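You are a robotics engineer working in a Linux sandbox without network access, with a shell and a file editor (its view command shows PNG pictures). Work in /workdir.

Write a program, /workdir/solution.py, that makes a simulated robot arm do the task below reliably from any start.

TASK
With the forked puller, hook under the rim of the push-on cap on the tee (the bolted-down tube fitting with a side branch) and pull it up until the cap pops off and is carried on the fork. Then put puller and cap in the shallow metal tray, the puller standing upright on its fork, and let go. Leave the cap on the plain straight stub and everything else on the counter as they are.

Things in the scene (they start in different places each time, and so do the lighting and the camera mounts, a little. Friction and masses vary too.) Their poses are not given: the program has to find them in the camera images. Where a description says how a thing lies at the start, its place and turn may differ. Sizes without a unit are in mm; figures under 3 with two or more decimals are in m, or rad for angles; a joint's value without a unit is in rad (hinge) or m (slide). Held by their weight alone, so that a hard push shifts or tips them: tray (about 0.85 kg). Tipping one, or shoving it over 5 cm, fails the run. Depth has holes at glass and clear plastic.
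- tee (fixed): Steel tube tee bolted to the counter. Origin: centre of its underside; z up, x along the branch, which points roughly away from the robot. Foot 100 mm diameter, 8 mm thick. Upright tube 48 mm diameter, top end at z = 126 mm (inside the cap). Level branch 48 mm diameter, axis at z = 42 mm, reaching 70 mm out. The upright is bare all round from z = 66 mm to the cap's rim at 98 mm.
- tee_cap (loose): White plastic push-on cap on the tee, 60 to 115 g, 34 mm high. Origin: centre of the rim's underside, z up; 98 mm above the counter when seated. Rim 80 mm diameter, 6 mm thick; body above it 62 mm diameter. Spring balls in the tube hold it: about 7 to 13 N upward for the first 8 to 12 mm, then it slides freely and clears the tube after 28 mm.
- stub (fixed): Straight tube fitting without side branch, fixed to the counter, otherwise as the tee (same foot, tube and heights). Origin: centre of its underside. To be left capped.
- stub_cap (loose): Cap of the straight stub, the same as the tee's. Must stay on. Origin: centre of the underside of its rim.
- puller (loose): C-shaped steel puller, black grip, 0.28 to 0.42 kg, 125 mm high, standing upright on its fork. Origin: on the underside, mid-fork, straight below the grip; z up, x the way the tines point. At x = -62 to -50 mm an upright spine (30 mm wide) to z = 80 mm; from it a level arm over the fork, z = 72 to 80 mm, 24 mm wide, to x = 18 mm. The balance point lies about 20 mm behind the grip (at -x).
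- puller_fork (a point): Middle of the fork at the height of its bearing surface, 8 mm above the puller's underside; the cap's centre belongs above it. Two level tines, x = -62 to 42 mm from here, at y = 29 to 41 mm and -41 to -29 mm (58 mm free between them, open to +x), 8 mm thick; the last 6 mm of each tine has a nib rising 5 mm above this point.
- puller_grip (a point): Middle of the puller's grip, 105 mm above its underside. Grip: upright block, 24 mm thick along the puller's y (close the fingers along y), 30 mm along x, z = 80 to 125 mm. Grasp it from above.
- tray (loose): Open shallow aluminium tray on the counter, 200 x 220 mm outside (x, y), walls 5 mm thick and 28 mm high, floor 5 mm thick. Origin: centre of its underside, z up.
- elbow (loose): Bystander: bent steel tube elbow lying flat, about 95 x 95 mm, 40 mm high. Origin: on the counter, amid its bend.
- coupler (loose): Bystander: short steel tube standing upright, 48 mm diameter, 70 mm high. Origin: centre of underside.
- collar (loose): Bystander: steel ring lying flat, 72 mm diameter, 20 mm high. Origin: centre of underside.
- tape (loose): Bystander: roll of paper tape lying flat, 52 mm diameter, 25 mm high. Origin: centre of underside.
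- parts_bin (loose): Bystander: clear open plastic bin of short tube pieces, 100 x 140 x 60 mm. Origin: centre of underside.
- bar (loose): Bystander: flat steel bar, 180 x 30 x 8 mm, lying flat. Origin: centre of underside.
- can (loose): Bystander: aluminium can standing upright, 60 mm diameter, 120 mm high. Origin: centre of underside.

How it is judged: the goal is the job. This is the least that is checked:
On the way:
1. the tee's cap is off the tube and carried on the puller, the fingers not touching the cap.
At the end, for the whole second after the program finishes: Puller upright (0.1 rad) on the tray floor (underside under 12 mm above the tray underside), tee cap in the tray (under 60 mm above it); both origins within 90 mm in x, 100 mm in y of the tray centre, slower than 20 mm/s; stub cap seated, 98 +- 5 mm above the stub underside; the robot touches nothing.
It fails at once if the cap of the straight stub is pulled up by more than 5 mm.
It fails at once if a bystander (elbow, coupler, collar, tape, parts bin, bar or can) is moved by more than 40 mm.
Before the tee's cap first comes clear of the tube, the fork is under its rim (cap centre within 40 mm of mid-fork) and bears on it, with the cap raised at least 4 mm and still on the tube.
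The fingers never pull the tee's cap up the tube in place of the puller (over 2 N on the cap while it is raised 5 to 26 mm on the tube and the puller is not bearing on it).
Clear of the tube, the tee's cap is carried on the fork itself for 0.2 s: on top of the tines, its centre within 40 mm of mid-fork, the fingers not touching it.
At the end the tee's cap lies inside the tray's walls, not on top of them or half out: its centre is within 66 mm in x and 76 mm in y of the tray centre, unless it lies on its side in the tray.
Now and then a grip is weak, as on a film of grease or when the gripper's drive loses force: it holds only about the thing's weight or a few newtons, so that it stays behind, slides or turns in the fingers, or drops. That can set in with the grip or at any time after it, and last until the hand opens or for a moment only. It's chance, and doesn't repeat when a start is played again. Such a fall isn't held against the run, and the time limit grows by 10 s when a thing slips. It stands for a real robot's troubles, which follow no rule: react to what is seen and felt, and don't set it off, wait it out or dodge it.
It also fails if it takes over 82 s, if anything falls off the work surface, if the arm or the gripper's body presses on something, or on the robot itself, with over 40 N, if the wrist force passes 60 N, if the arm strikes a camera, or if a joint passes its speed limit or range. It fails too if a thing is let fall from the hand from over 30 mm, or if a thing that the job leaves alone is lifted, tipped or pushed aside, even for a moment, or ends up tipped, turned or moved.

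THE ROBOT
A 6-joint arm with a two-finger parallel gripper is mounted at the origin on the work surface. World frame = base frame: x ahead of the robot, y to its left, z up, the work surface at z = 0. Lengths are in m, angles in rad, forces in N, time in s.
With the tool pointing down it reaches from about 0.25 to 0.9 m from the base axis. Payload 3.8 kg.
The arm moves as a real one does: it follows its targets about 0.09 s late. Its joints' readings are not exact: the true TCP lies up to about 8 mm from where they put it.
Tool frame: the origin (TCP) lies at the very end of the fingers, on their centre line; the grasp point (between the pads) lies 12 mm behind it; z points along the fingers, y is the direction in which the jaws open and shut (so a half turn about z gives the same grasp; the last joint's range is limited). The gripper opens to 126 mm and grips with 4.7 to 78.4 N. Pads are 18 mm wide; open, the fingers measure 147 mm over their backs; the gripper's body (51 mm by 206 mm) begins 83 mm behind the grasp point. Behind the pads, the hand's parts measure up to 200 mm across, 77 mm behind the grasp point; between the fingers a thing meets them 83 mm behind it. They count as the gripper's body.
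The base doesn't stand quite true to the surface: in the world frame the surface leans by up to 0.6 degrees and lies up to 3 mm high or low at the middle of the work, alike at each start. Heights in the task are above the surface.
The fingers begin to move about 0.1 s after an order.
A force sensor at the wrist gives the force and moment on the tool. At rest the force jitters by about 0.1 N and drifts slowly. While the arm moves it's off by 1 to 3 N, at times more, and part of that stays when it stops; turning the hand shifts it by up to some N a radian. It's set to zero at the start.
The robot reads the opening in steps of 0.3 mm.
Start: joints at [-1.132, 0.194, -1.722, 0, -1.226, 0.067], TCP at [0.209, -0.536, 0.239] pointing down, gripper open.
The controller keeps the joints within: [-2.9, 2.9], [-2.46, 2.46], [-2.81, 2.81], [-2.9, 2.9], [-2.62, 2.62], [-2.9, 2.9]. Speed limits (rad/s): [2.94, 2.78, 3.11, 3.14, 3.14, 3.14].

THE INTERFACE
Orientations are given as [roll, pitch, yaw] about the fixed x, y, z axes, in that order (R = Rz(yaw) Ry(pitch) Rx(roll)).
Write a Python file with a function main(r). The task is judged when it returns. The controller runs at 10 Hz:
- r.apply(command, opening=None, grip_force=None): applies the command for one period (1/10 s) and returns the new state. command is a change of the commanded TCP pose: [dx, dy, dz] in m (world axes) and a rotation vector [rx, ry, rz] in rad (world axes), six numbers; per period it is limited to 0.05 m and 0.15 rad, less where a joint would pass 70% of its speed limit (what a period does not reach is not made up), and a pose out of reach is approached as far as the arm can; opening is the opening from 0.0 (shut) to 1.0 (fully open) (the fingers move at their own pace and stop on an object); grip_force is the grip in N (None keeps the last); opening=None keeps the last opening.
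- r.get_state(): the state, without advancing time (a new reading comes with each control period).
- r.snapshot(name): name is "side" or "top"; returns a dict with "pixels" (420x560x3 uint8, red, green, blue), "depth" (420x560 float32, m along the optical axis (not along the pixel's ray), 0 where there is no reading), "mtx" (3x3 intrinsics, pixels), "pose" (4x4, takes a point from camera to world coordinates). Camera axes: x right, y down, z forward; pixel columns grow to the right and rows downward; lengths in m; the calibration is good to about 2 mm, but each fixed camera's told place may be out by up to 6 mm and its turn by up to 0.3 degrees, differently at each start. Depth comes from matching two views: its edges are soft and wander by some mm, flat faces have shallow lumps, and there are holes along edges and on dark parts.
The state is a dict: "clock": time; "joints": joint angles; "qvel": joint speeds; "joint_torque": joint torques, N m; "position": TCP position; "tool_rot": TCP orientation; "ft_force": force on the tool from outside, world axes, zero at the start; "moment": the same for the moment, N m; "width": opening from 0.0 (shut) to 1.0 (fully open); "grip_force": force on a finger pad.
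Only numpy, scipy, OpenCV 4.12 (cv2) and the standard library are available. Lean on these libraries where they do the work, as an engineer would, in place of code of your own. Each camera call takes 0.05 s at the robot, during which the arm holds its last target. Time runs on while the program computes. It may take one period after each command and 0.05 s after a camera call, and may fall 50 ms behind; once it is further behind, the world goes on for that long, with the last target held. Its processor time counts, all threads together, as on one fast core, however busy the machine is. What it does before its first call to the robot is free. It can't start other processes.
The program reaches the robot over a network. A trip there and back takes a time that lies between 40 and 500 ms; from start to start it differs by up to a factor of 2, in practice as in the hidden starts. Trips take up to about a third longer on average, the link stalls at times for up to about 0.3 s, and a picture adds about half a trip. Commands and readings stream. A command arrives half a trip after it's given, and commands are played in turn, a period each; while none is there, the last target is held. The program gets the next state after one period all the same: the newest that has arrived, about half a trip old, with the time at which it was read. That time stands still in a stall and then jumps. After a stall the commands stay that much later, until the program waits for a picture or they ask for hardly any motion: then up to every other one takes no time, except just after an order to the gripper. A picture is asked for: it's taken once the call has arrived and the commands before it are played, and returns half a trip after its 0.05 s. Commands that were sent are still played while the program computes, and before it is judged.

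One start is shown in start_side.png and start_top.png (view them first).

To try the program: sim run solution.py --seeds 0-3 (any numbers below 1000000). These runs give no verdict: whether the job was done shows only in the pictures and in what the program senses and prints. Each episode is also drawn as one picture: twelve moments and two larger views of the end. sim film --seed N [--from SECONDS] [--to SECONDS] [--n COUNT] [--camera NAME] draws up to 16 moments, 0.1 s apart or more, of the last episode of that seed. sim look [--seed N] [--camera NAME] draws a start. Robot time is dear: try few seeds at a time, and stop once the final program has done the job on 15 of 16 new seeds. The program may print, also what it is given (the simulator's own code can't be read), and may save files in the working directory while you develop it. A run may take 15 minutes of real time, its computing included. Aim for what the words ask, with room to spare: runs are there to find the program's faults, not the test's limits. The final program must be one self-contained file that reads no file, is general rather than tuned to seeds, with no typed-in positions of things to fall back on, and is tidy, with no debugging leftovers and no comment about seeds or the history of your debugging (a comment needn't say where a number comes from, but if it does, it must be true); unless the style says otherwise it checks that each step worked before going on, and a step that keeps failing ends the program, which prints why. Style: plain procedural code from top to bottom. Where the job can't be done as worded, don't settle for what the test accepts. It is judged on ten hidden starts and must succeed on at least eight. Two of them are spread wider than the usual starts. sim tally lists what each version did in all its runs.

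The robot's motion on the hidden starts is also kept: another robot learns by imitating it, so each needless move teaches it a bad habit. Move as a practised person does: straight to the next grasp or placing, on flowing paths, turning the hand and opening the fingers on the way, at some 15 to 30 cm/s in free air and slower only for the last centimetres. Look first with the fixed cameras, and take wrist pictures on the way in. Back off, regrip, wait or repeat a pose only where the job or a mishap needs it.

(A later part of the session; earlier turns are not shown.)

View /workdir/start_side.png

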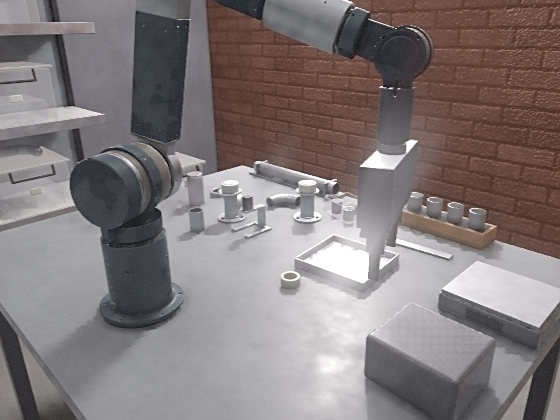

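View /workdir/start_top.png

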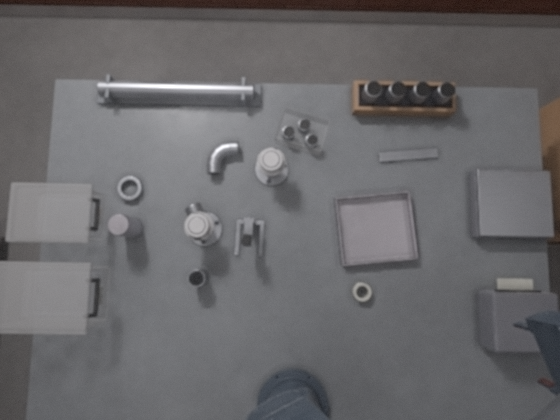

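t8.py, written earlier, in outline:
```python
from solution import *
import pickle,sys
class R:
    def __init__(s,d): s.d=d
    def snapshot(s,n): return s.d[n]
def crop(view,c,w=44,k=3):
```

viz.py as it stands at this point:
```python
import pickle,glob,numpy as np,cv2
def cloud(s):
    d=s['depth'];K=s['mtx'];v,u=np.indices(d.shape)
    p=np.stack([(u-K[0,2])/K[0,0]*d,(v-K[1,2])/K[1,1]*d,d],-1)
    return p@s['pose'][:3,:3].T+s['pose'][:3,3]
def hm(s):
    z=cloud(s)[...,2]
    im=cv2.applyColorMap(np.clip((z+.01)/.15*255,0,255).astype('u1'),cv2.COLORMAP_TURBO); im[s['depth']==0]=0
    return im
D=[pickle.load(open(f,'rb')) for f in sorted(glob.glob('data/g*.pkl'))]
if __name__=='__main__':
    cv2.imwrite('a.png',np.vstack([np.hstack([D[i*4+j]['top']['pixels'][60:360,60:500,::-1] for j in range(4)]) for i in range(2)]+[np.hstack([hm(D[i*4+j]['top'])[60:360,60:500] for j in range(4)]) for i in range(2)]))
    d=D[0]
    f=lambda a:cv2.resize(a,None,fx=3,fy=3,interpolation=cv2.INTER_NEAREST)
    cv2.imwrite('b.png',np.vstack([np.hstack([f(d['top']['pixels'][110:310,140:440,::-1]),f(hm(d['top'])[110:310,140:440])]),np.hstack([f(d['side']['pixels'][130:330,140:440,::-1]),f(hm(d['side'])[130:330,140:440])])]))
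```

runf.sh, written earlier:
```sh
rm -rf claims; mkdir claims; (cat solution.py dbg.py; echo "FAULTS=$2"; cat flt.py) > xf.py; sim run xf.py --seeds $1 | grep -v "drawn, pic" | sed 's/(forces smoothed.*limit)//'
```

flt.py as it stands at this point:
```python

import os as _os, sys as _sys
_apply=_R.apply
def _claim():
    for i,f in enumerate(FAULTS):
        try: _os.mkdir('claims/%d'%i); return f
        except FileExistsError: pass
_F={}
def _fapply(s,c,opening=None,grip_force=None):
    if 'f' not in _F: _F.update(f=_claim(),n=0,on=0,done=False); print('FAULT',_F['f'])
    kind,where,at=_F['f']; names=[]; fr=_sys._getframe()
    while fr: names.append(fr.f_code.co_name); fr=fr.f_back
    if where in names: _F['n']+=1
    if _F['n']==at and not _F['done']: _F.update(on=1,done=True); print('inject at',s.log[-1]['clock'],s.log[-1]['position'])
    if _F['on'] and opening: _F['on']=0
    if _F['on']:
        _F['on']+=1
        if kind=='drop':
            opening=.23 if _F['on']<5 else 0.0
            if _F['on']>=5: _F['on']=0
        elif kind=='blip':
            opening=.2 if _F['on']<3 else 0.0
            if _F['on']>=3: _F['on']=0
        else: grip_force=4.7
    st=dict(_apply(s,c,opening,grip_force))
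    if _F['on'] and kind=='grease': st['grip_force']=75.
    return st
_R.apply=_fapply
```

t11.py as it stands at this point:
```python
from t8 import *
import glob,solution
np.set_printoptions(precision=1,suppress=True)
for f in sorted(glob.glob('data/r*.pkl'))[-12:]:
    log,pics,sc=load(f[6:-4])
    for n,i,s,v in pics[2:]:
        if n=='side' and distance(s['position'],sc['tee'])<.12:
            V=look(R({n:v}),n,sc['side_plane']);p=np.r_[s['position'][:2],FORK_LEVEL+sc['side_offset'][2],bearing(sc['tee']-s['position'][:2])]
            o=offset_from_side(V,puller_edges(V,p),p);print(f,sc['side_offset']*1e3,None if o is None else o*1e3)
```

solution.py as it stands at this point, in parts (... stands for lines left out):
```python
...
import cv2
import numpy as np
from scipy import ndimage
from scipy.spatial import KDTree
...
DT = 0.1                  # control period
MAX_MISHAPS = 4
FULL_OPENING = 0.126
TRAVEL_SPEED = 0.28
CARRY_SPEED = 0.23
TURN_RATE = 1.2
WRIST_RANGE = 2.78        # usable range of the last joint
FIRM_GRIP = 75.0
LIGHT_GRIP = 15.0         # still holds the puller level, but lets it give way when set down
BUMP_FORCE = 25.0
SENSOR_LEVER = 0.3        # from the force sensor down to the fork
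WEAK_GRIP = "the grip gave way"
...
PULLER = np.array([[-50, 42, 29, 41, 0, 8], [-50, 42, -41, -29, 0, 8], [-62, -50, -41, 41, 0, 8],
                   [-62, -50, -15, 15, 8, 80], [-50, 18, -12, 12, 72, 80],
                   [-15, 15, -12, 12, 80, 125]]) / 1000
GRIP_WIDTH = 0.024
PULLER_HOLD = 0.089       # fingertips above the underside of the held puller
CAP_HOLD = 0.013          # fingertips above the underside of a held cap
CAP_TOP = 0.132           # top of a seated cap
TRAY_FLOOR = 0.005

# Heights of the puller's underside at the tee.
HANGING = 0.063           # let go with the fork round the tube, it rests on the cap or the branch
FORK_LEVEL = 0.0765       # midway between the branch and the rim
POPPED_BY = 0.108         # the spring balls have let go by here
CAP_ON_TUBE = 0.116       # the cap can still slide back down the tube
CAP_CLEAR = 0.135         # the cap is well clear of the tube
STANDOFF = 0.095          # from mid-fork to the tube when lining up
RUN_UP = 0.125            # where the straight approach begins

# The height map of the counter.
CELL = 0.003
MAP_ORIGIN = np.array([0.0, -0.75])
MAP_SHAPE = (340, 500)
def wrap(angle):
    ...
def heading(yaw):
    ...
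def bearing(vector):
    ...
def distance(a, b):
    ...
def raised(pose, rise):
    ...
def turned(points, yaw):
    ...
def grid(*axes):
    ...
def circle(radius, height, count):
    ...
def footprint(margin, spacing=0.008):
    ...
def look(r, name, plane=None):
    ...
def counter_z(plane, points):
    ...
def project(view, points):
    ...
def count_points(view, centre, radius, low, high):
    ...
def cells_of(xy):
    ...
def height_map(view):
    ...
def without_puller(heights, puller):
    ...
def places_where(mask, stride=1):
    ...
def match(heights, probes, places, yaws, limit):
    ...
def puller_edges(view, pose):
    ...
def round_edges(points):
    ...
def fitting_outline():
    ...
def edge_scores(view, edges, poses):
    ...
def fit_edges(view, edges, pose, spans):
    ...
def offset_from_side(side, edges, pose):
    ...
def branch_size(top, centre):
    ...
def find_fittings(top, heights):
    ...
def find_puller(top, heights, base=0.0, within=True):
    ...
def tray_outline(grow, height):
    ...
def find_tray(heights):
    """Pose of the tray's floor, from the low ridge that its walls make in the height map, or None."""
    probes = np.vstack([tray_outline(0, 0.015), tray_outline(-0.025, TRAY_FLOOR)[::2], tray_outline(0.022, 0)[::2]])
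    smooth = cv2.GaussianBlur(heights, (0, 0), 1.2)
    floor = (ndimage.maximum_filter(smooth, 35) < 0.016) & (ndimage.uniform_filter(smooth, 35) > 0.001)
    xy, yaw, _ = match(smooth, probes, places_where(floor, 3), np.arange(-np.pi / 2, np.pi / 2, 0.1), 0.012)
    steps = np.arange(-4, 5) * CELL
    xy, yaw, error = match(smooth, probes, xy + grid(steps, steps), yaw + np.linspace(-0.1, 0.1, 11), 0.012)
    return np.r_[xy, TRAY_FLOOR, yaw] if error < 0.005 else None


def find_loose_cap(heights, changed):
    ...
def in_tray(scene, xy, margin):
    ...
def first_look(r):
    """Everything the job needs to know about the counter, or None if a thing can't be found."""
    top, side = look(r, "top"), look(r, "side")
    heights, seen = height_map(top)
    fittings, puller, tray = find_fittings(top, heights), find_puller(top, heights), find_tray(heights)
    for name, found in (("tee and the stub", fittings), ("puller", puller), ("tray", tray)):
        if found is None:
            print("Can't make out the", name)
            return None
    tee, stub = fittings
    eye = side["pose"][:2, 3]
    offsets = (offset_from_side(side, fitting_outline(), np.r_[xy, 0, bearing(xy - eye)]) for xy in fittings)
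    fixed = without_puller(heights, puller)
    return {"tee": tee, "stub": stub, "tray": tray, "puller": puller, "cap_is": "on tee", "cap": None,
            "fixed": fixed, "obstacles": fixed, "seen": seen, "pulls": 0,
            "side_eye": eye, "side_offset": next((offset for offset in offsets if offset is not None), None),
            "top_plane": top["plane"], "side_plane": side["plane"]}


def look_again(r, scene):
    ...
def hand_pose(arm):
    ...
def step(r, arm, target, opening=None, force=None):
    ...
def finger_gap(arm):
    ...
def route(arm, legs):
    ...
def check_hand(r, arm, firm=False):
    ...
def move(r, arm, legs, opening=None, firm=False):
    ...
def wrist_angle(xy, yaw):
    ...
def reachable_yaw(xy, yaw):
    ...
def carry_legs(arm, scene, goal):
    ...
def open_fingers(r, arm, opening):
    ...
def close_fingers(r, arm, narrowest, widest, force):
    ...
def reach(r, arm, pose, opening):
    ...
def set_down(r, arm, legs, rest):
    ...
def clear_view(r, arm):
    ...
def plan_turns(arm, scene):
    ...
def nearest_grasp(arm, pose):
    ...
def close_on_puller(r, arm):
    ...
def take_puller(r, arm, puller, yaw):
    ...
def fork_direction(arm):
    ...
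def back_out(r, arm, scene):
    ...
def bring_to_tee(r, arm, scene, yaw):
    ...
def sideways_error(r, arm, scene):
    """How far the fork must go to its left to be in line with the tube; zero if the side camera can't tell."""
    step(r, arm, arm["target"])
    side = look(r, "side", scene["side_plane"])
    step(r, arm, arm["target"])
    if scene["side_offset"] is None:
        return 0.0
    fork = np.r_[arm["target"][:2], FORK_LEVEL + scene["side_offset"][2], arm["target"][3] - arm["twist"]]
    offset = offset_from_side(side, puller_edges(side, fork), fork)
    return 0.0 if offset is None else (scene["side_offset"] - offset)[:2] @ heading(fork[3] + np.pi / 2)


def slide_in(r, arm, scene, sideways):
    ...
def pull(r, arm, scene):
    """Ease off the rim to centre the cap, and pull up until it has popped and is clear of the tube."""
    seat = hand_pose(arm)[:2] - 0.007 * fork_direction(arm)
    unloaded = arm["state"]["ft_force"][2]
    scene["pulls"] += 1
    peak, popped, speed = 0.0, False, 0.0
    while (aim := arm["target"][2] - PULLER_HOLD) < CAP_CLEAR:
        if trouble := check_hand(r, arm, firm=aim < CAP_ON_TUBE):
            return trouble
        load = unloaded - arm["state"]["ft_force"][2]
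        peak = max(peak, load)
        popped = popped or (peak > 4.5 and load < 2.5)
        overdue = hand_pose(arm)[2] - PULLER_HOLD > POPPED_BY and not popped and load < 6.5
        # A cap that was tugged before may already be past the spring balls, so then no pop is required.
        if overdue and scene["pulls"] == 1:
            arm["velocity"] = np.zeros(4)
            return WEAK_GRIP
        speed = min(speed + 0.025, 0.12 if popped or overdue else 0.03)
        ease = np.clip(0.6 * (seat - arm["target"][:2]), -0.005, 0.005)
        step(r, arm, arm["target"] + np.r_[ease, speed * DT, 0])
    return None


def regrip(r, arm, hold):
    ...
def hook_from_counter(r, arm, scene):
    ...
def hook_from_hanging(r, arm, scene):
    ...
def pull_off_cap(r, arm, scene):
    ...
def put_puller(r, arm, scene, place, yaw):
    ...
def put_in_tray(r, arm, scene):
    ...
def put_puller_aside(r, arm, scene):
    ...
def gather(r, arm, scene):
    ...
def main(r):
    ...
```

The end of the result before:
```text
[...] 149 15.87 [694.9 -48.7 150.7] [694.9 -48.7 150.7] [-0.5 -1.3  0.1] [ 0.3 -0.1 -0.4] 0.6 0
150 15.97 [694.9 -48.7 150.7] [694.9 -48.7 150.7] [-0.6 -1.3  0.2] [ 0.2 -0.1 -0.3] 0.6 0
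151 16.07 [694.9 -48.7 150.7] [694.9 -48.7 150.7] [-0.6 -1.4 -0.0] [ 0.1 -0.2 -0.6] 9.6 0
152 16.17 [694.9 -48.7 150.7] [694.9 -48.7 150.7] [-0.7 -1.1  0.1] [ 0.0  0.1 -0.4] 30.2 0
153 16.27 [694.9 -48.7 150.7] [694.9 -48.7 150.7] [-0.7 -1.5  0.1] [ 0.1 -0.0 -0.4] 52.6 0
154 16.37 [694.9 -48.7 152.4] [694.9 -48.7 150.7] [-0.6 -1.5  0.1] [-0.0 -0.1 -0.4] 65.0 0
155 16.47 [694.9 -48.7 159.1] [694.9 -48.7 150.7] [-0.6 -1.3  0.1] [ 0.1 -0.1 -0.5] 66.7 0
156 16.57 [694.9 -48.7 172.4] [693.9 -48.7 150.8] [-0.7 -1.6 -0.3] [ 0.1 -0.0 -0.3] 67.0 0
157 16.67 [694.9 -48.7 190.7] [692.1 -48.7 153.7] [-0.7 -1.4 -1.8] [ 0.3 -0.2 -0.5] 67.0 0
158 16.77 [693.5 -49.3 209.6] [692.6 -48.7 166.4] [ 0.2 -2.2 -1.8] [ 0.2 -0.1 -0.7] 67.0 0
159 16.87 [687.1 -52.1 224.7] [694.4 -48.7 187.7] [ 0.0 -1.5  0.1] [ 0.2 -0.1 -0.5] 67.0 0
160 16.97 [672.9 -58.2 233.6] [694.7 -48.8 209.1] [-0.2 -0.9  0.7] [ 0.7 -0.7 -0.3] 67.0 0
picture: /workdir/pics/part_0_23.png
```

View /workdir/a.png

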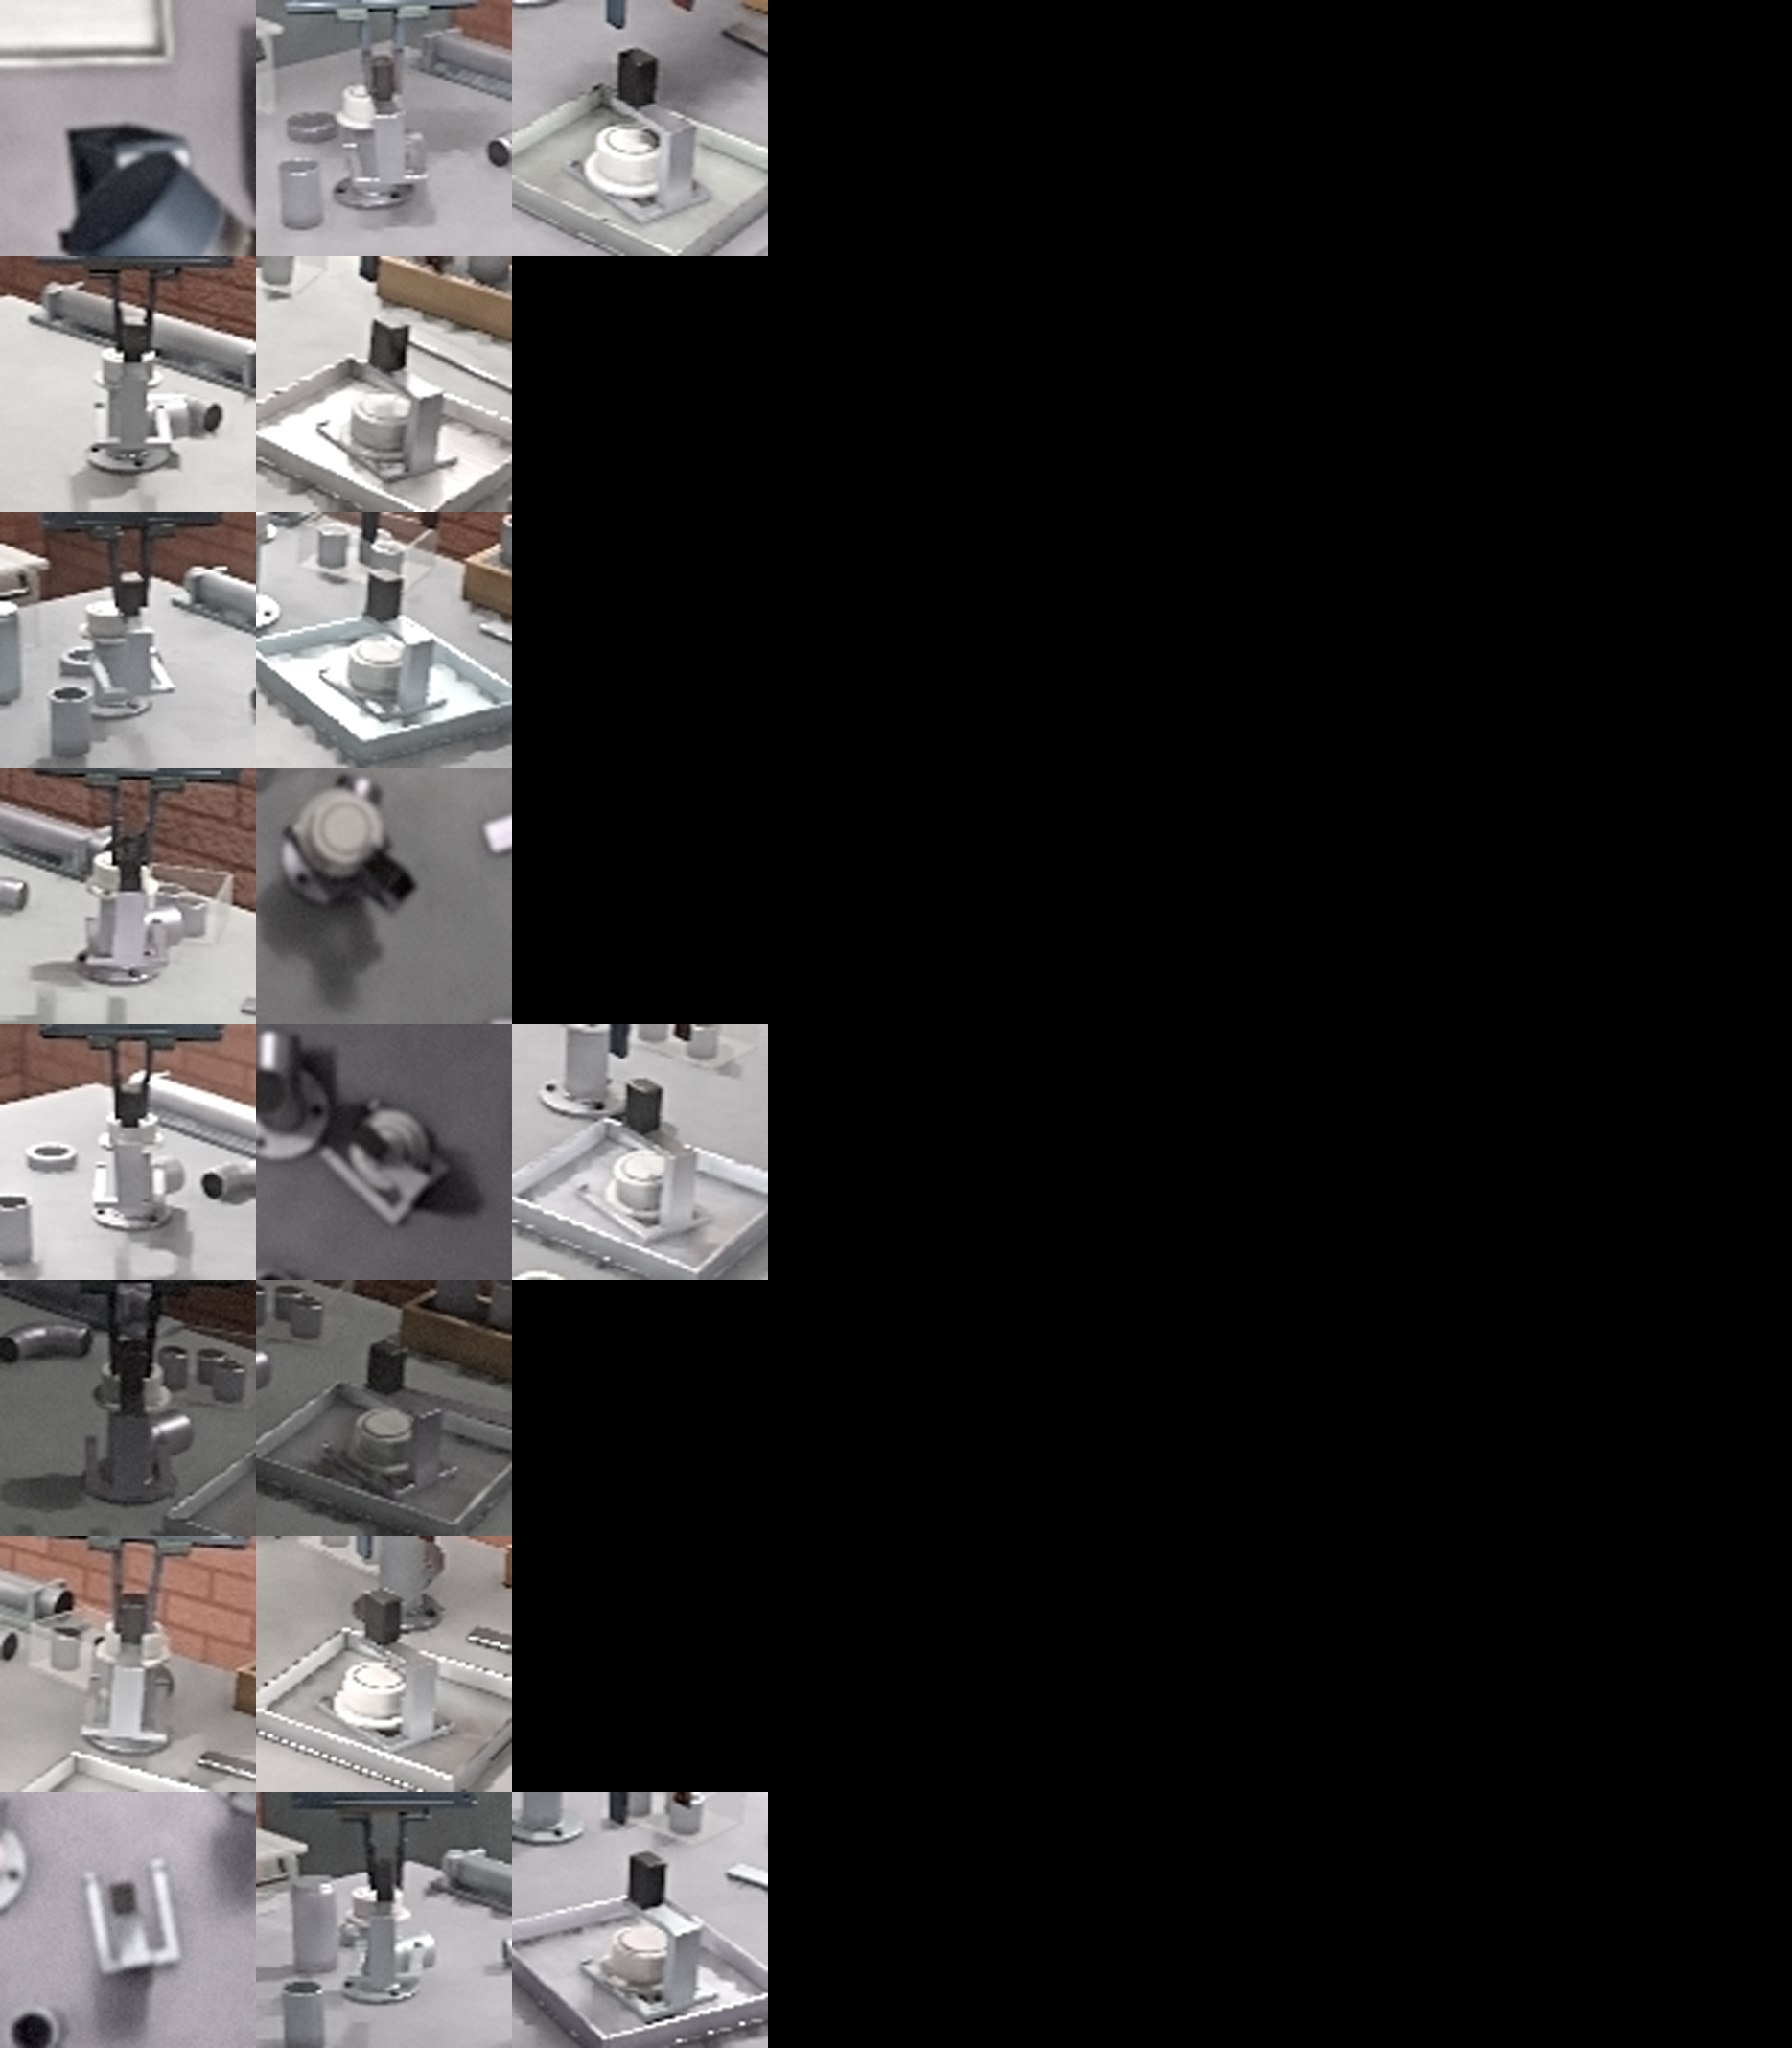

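```bash
cd /workdir; python3 -c "
import cv2
a=cv2.imread('pics/part_0_23.png');print(a.shape)"; sim film --seed 23 --from 13.0 --to 13.8 --n 9
```

View /workdir/pics/part_0_23.png

```text
(675, 1200, 3)
picture: /workdir/pics/part_1_23.png
```

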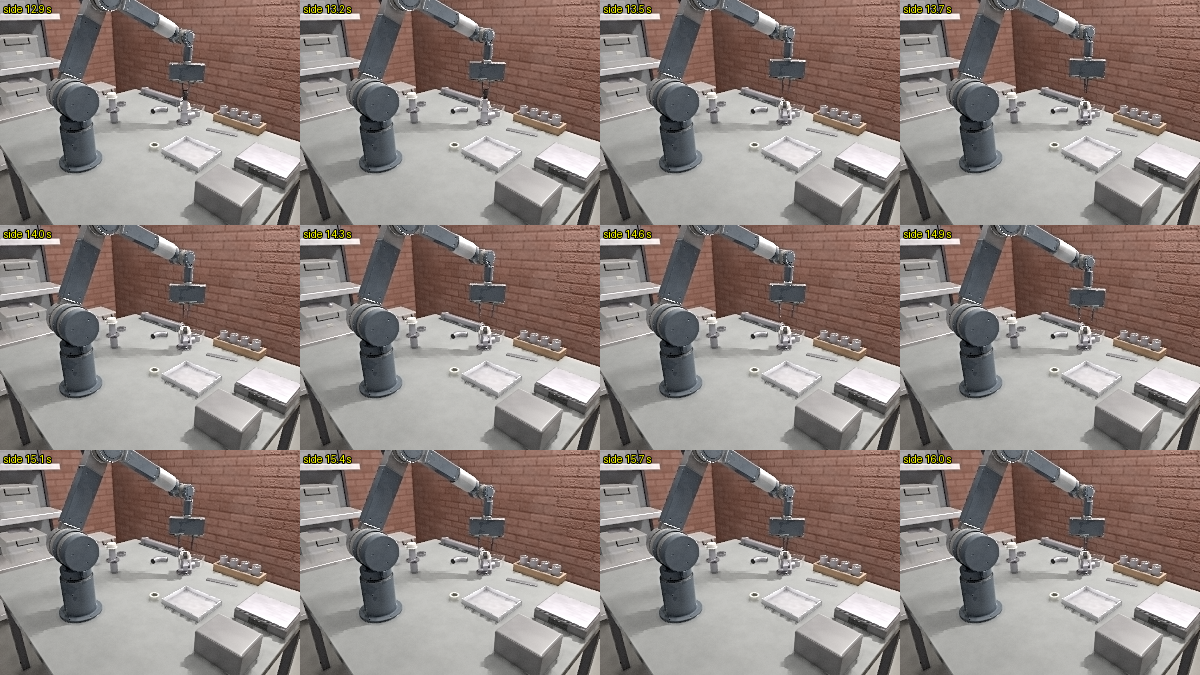

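```bash
cd /workdir; python3 - <<'E'
s=open('solution.py').read()
def rep(a,b):
    global s
    assert s.count(a)==1,(s.count(a),a); s=s.replace(a,b)
rep('''        overdue = hand_pose(arm)[2] - PULLER_HOLD > POPPED_BY and not popped and load < 6.5
''','''        height = hand_pose(arm)[2] - PULLER_HOLD
        overdue = (height > BEARING_BY and peak < 3.0) or (height > POPPED_BY and not popped and load < 6.5)
''')
rep("POPPED_BY = ","BEARING_BY = 0.099        # the fork bears on the rim by here\nPOPPED_BY = ")
rep("    floor = (ndimage.maximum_filter(smooth, 35) < 0.016) & (ndimage.uniform_filter(smooth, 35) > 0.001)\n","    floor = ndimage.maximum_filter(smooth, 35) < 0.018\n")
open('solution.py','w').write(s)
s=open('flt.py').read()
s=s.replace("    if _F['on']:\n","""    if _F['on'] and kind=='tilt':
        _F['on']=0
        for w in [.15]*6+[0]*4+[-.15]*6: _apply(s,[w*.7,w*.7,0,0,0,0][::-1][:0]+[0,0,0,w*.7,w*.7,0])
    if _F['on']:
""")
s+='''
_se=sideways_error
def sideways_error(r,arm,scene):
    e=_se(r,arm,scene)
    if _F['f'][0]=='off' and not _F.get('used'): _F['used']=1; e+=_F['f'][2]
    return e
'''
open('flt.py','w').write(s)
s=open('dbg.py').read()
s+='''
_si=slide_in
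def slide_in(r,arm,scene,sideways):
    a=arm["target"].copy(); n=len(r.log); f=arm["state"]["ft_force"]; t=_si(r,arm,scene,sideways); u=fork_direction(arm)
    print('slide_in',t,'skew %.2f side %.1f extra %.1f depth %.1f steps %d Fmax %.1f'%(wrap(bearing(u)-bearing(scene["tee"]-scene["side_eye"])),sideways*1e3,((arm["target"]-a)[:2]@[-u[1],u[0]]-sideways)*1e3,(hand_pose(arm)[:2]-scene["tee"])@u*1e3,len(r.log)-n,max(np.linalg.norm(s["ft_force"]-f) for s in r.log[n-1:])))
    return t
'''
open('dbg.py','w').write(s)
E
cat > t12.py <<'E'
from t8 import *
import glob,solution
from viz import D
_m=solution.match;E=[]
def m(*a):
    o=_m(*a);E.append(o[2]);return o
solution.match=m
seen=set()
for f in sorted(glob.glob('data/r*.pkl')):
    E.clear();log,pics,sc=load(f[6:-4]);k=tuple(sc['tee'].round(3))
    if k in seen: continue
    seen.add(k);V=look(R({'top':pics[0][3]}),'top')
    print(np.round(np.array(E)*1e3,1),branch_size(V,sc['tee']),branch_size(V,sc['stub']),sc['tray'].round(3),np.round(sc['side_offset']*1e3,1))
E
python3 t12.py
bash runf.sh 28-35 "[('off','x',.011),('off','x',-.011),('off','x',.017),('off','x',-.007),('blip','bring_to_tee',10),('blip','slide_in',3),('tilt','put_in_tray',9),('tilt','put_in_tray',11)]"
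```

```text
[4.2 6.2 2.5 2.6 2.5] 72 0 [ 0.447 -0.273  0.005 -0.131] [  0.5  -0.4 -11.    0. ]
[4.8 5.1 2.5 2.1 2.1] 52 6 [ 0.432 -0.321  0.005  0.109] [ 0.   0.  -3.7  0. ]
[4.8 5.9 2.8 2.  1.7] 73 1 [ 0.573 -0.213  0.005  0.029] [ 6.7 -5.4  1.7  0. ]
[4.6 4.8 2.7 2.8 2.3] 67 0 [ 0.564 -0.312  0.005  0.289] [ 0.9 -1.1 -1.3  0. ]
[5.3 5.7 2.4 2.2 2.1] 62 0 [ 0.621 -0.201  0.005  0.149] [ 1.7 -2.  -2.3  0. ]
[4.9 5.7 2.3 2.5 2.1] 64 1 [ 0.435 -0.339  0.005  0.269] [-3.1  2.5 -0.7  0. ]
[5.1 5.6 2.2 2.4 2.1] 57 1 [ 0.567 -0.291  0.005 -0.211] [-2.2  2.3  1.3  0. ]
[5.1 5.1 2.8 2.7 2.4] 77 1 [ 0.489 -0.363  0.005  0.069] [-5.6  4.8  1.3  0. ]
[4.8 5.2 2.9 2.1 1.6] 62 0 [ 0.546 -0.345  0.005 -0.131] [-1.3  1.5  2.7  0. ]
[4.7 6.3 2.1 2.5 2.1] 52 3 [ 0.465 -0.198  0.005  0.289] [-2.6  2.2 -3.4  0. ]
[4.9 6.7 2.2 3.2 2.7] 53 3 [ 0.567 -0.261  0.005  0.349] [-8.   6.9 -1.7  0. ]
[4.6 6.  2.9 2.1 2. ] 72 0 [ 0.489 -0.297  0.005  0.029] [ 2.1 -2.4  0.3  0. ]
[5.1 5.2 3.4 2.5 2.3] 36 2 [ 0.567 -0.276  0.005 -0.071] [ 1.4 -1.4 -3.7  0. ]
[4.7 5.1 2.2 2.3 2.1] 67 0 [ 0.45  -0.375  0.005  0.349] [-1.1  0.8 -2.   0. ]
[4.5 4.6 3.  2.1 2. ] 59 0 [ 0.564 -0.309  0.005  0.029] [ 5.  -5.4 -4.   0. ]
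[5.  5.1 2.7 2.  1.9] 47 0 [ 0.51  -0.375  0.005  0.029] [-0.9  0.8 -1.4  0. ]
[4.7 5.8 2.6 2.4 2. ] 46 2 [ 0.576 -0.336  0.005 -0.011] [-1.   1.   9.4  0. ]
[5.5 6.3 3.1 2.7 2.5] 71 5 [ 0.516 -0.225  0.005  0.029] [ 2.7 -2.1  2.6  0. ]
[4.8 5.5 2.3 2.8 2.7] 80 2 [ 0.567 -0.345  0.005  0.189] [-2.   1.7  4.6  0. ]
[5.3 7.3 1.8 2.6 2.5] 89 0 [ 0.549 -0.3    0.005  0.169] [-1.7  1.1 -0.7  0. ]
[4.5 4.9 3.  2.8 2.6] 49 0 [ 0.423 -0.333  0.005  0.029] [-4.9  6.3 -1.   0. ]
[4.9 5.1 4.1 2.4 2.4] 80 5 [ 0.429 -0.336  0.005  0.029] [-2.7  2.1  1.4  0. ]
[6.2 7.3 2.3 2.7 2. ] 56 1 [ 0.582 -0.252  0.005 -0.291] [  1.1  -0.9 -11.    0. ]
[5.4 5.5 2.8 2.4 2.2] 73 2 [ 0.546 -0.369  0.005 -0.051] [ 0.  0. -8.  0.]
[4.7 6.  2.6 2.7 2.5] 57 1 [ 0.495 -0.264  0.005  0.149] [ 3.8 -5.4  3.6  0. ]
[5.2 5.3 2.6 2.7 2.5] 54 0 [ 0.588 -0.324  0.005  0.149] [ 2.2 -2.6 -0.7  0. ]
[4.7 5.  2.6 2.7 2.3] 55 0 [ 0.429 -0.246  0.005  0.149] [ 5.6 -4.9  1.6  0. ]
[5.5 5.7 2.3 2.2 1.9] 58 0 [ 0.444 -0.282  0.005 -0.331] [-5.2  4.1 -1.7  0. ]
seed 28: ran (21.17 s, 0.13 s of it while the program computed)
  peaks : {'wrist_N': 22.29, 'joint_speed': 0.39}
  printed:
    FAULT ('off', 'x', 0.017)
    slide_in None skew 0.00 side 15.0 extra -10.5 depth 14.6 steps 46 Fmax 15.5
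    The grip gave way; taking the puller afresh
    Mishap: the fingers missed their hold
    Stopped: the puller is not standing upright anywhere in view
    LOG data/r4345516864.pkl
seed 29: ran (19.59 s, 0.12 s of it while the program computed)
  peaks : {'wrist_N': 27.56, 'joint_speed': 0.25}
  printed:
    FAULT ('off', 'x', -0.011)
    slide_in None skew 0.00 side -7.6 extra 9.8 depth 15.2 steps 45 Fmax 10.9
    Done: puller and cap are in the tray
    LOG data/r4343790768.pkl
seed 30: ran (20.58 s, 0.13 s of it while the program computed)
  peaks : {'wrist_N': 29.47, 'joint_speed': 0.33}
  printed:
    FAULT ('off', 'x', -0.007)
    slide_in None skew 0.00 side -5.2 extra 10.7 depth 20.2 steps 49 Fmax 10.6
    Done: puller and cap are in the tray
    LOG data/r4345591443.pkl
seed 31: ran (20.13 s, 0.12 s of it while the program computed)
  peaks : {'wrist_N': 28.97, 'joint_speed': 0.24}
  printed:
    FAULT ('off', 'x', 0.011)
    slide_in None skew 0.00 side 19.8 extra -9.8 depth 13.0 steps 45 Fmax 9.9
    Done: puller and cap are in the tray
    LOG data/r4345936841.pkl
seed 32: ran (24.13 s, 0.19 s of it while the program computed)
  peaks : {'wrist_N': 32.45, 'joint_speed': 0.45}
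  printed:
    FAULT ('blip', 'bring_to_tee', 10)
    inject at 5.4667 [0.506  0.1411 0.1538]
    Mishap: the grip gave way
    slide_in None skew 0.20 side 0.8 extra -0.0 depth 10.4 steps 34 Fmax 2.2
    Done: puller and cap are in the tray
    LOG data/r4369980685.pkl
seed 33: ran (26.47 s, 0.23 s of it while the program computed)
  peaks : {'wrist_N': 26.3, 'joint_speed': 0.35}
  printed:
    FAULT ('blip', 'slide_in', 3)
    inject at 6.6333 [0.4852 0.2397 0.1615]
    slide_in the grip gave way skew 0.00 side 3.4 extra -0.0 depth -72.4 steps 7 Fmax 3.8
    Mishap: the grip gave way
    slide_in None skew 0.10 side 1.4 extra 0.0 depth 10.6 steps 34 Fmax 2.6
    Done: puller and cap are in the tray
    LOG data/r4372847943.pkl
seed 34: ran (41.9 s, 0.36 s of it while the program computed)
  peaks : {'wrist_N': 28.32, 'joint_speed': 0.56}
  printed:
    FAULT ('tilt', 'put_in_tray', 11)
    slide_in None skew 0.00 side 2.8 extra 2.4 depth 8.8 steps 33 Fmax 3.1
    inject at 14.1167 [ 0.4686 -0.038   0.2345]
    Mishap: the cap is not seen on the fork
    Done: puller and cap are in the tray
    LOG data/r4387918001.pkl
seed 35: ran (45.16 s, 0.33 s of it while the program computed)
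  peaks : {'wrist_N': 27.96, 'joint_speed': 0.45}
  printed:
    FAULT ('tilt', 'put_in_tray', 9)
    slide_in None skew 0.45 side 4.3 extra -0.0 depth 21.4 steps 42 Fmax 3.1
    inject at 14.0833 [0.4884 0.276  0.2421]
    Mishap: the cap is not seen on the fork
    Done: puller and cap are in the tray
    LOG data/r4388127607.pkl
8 run
```

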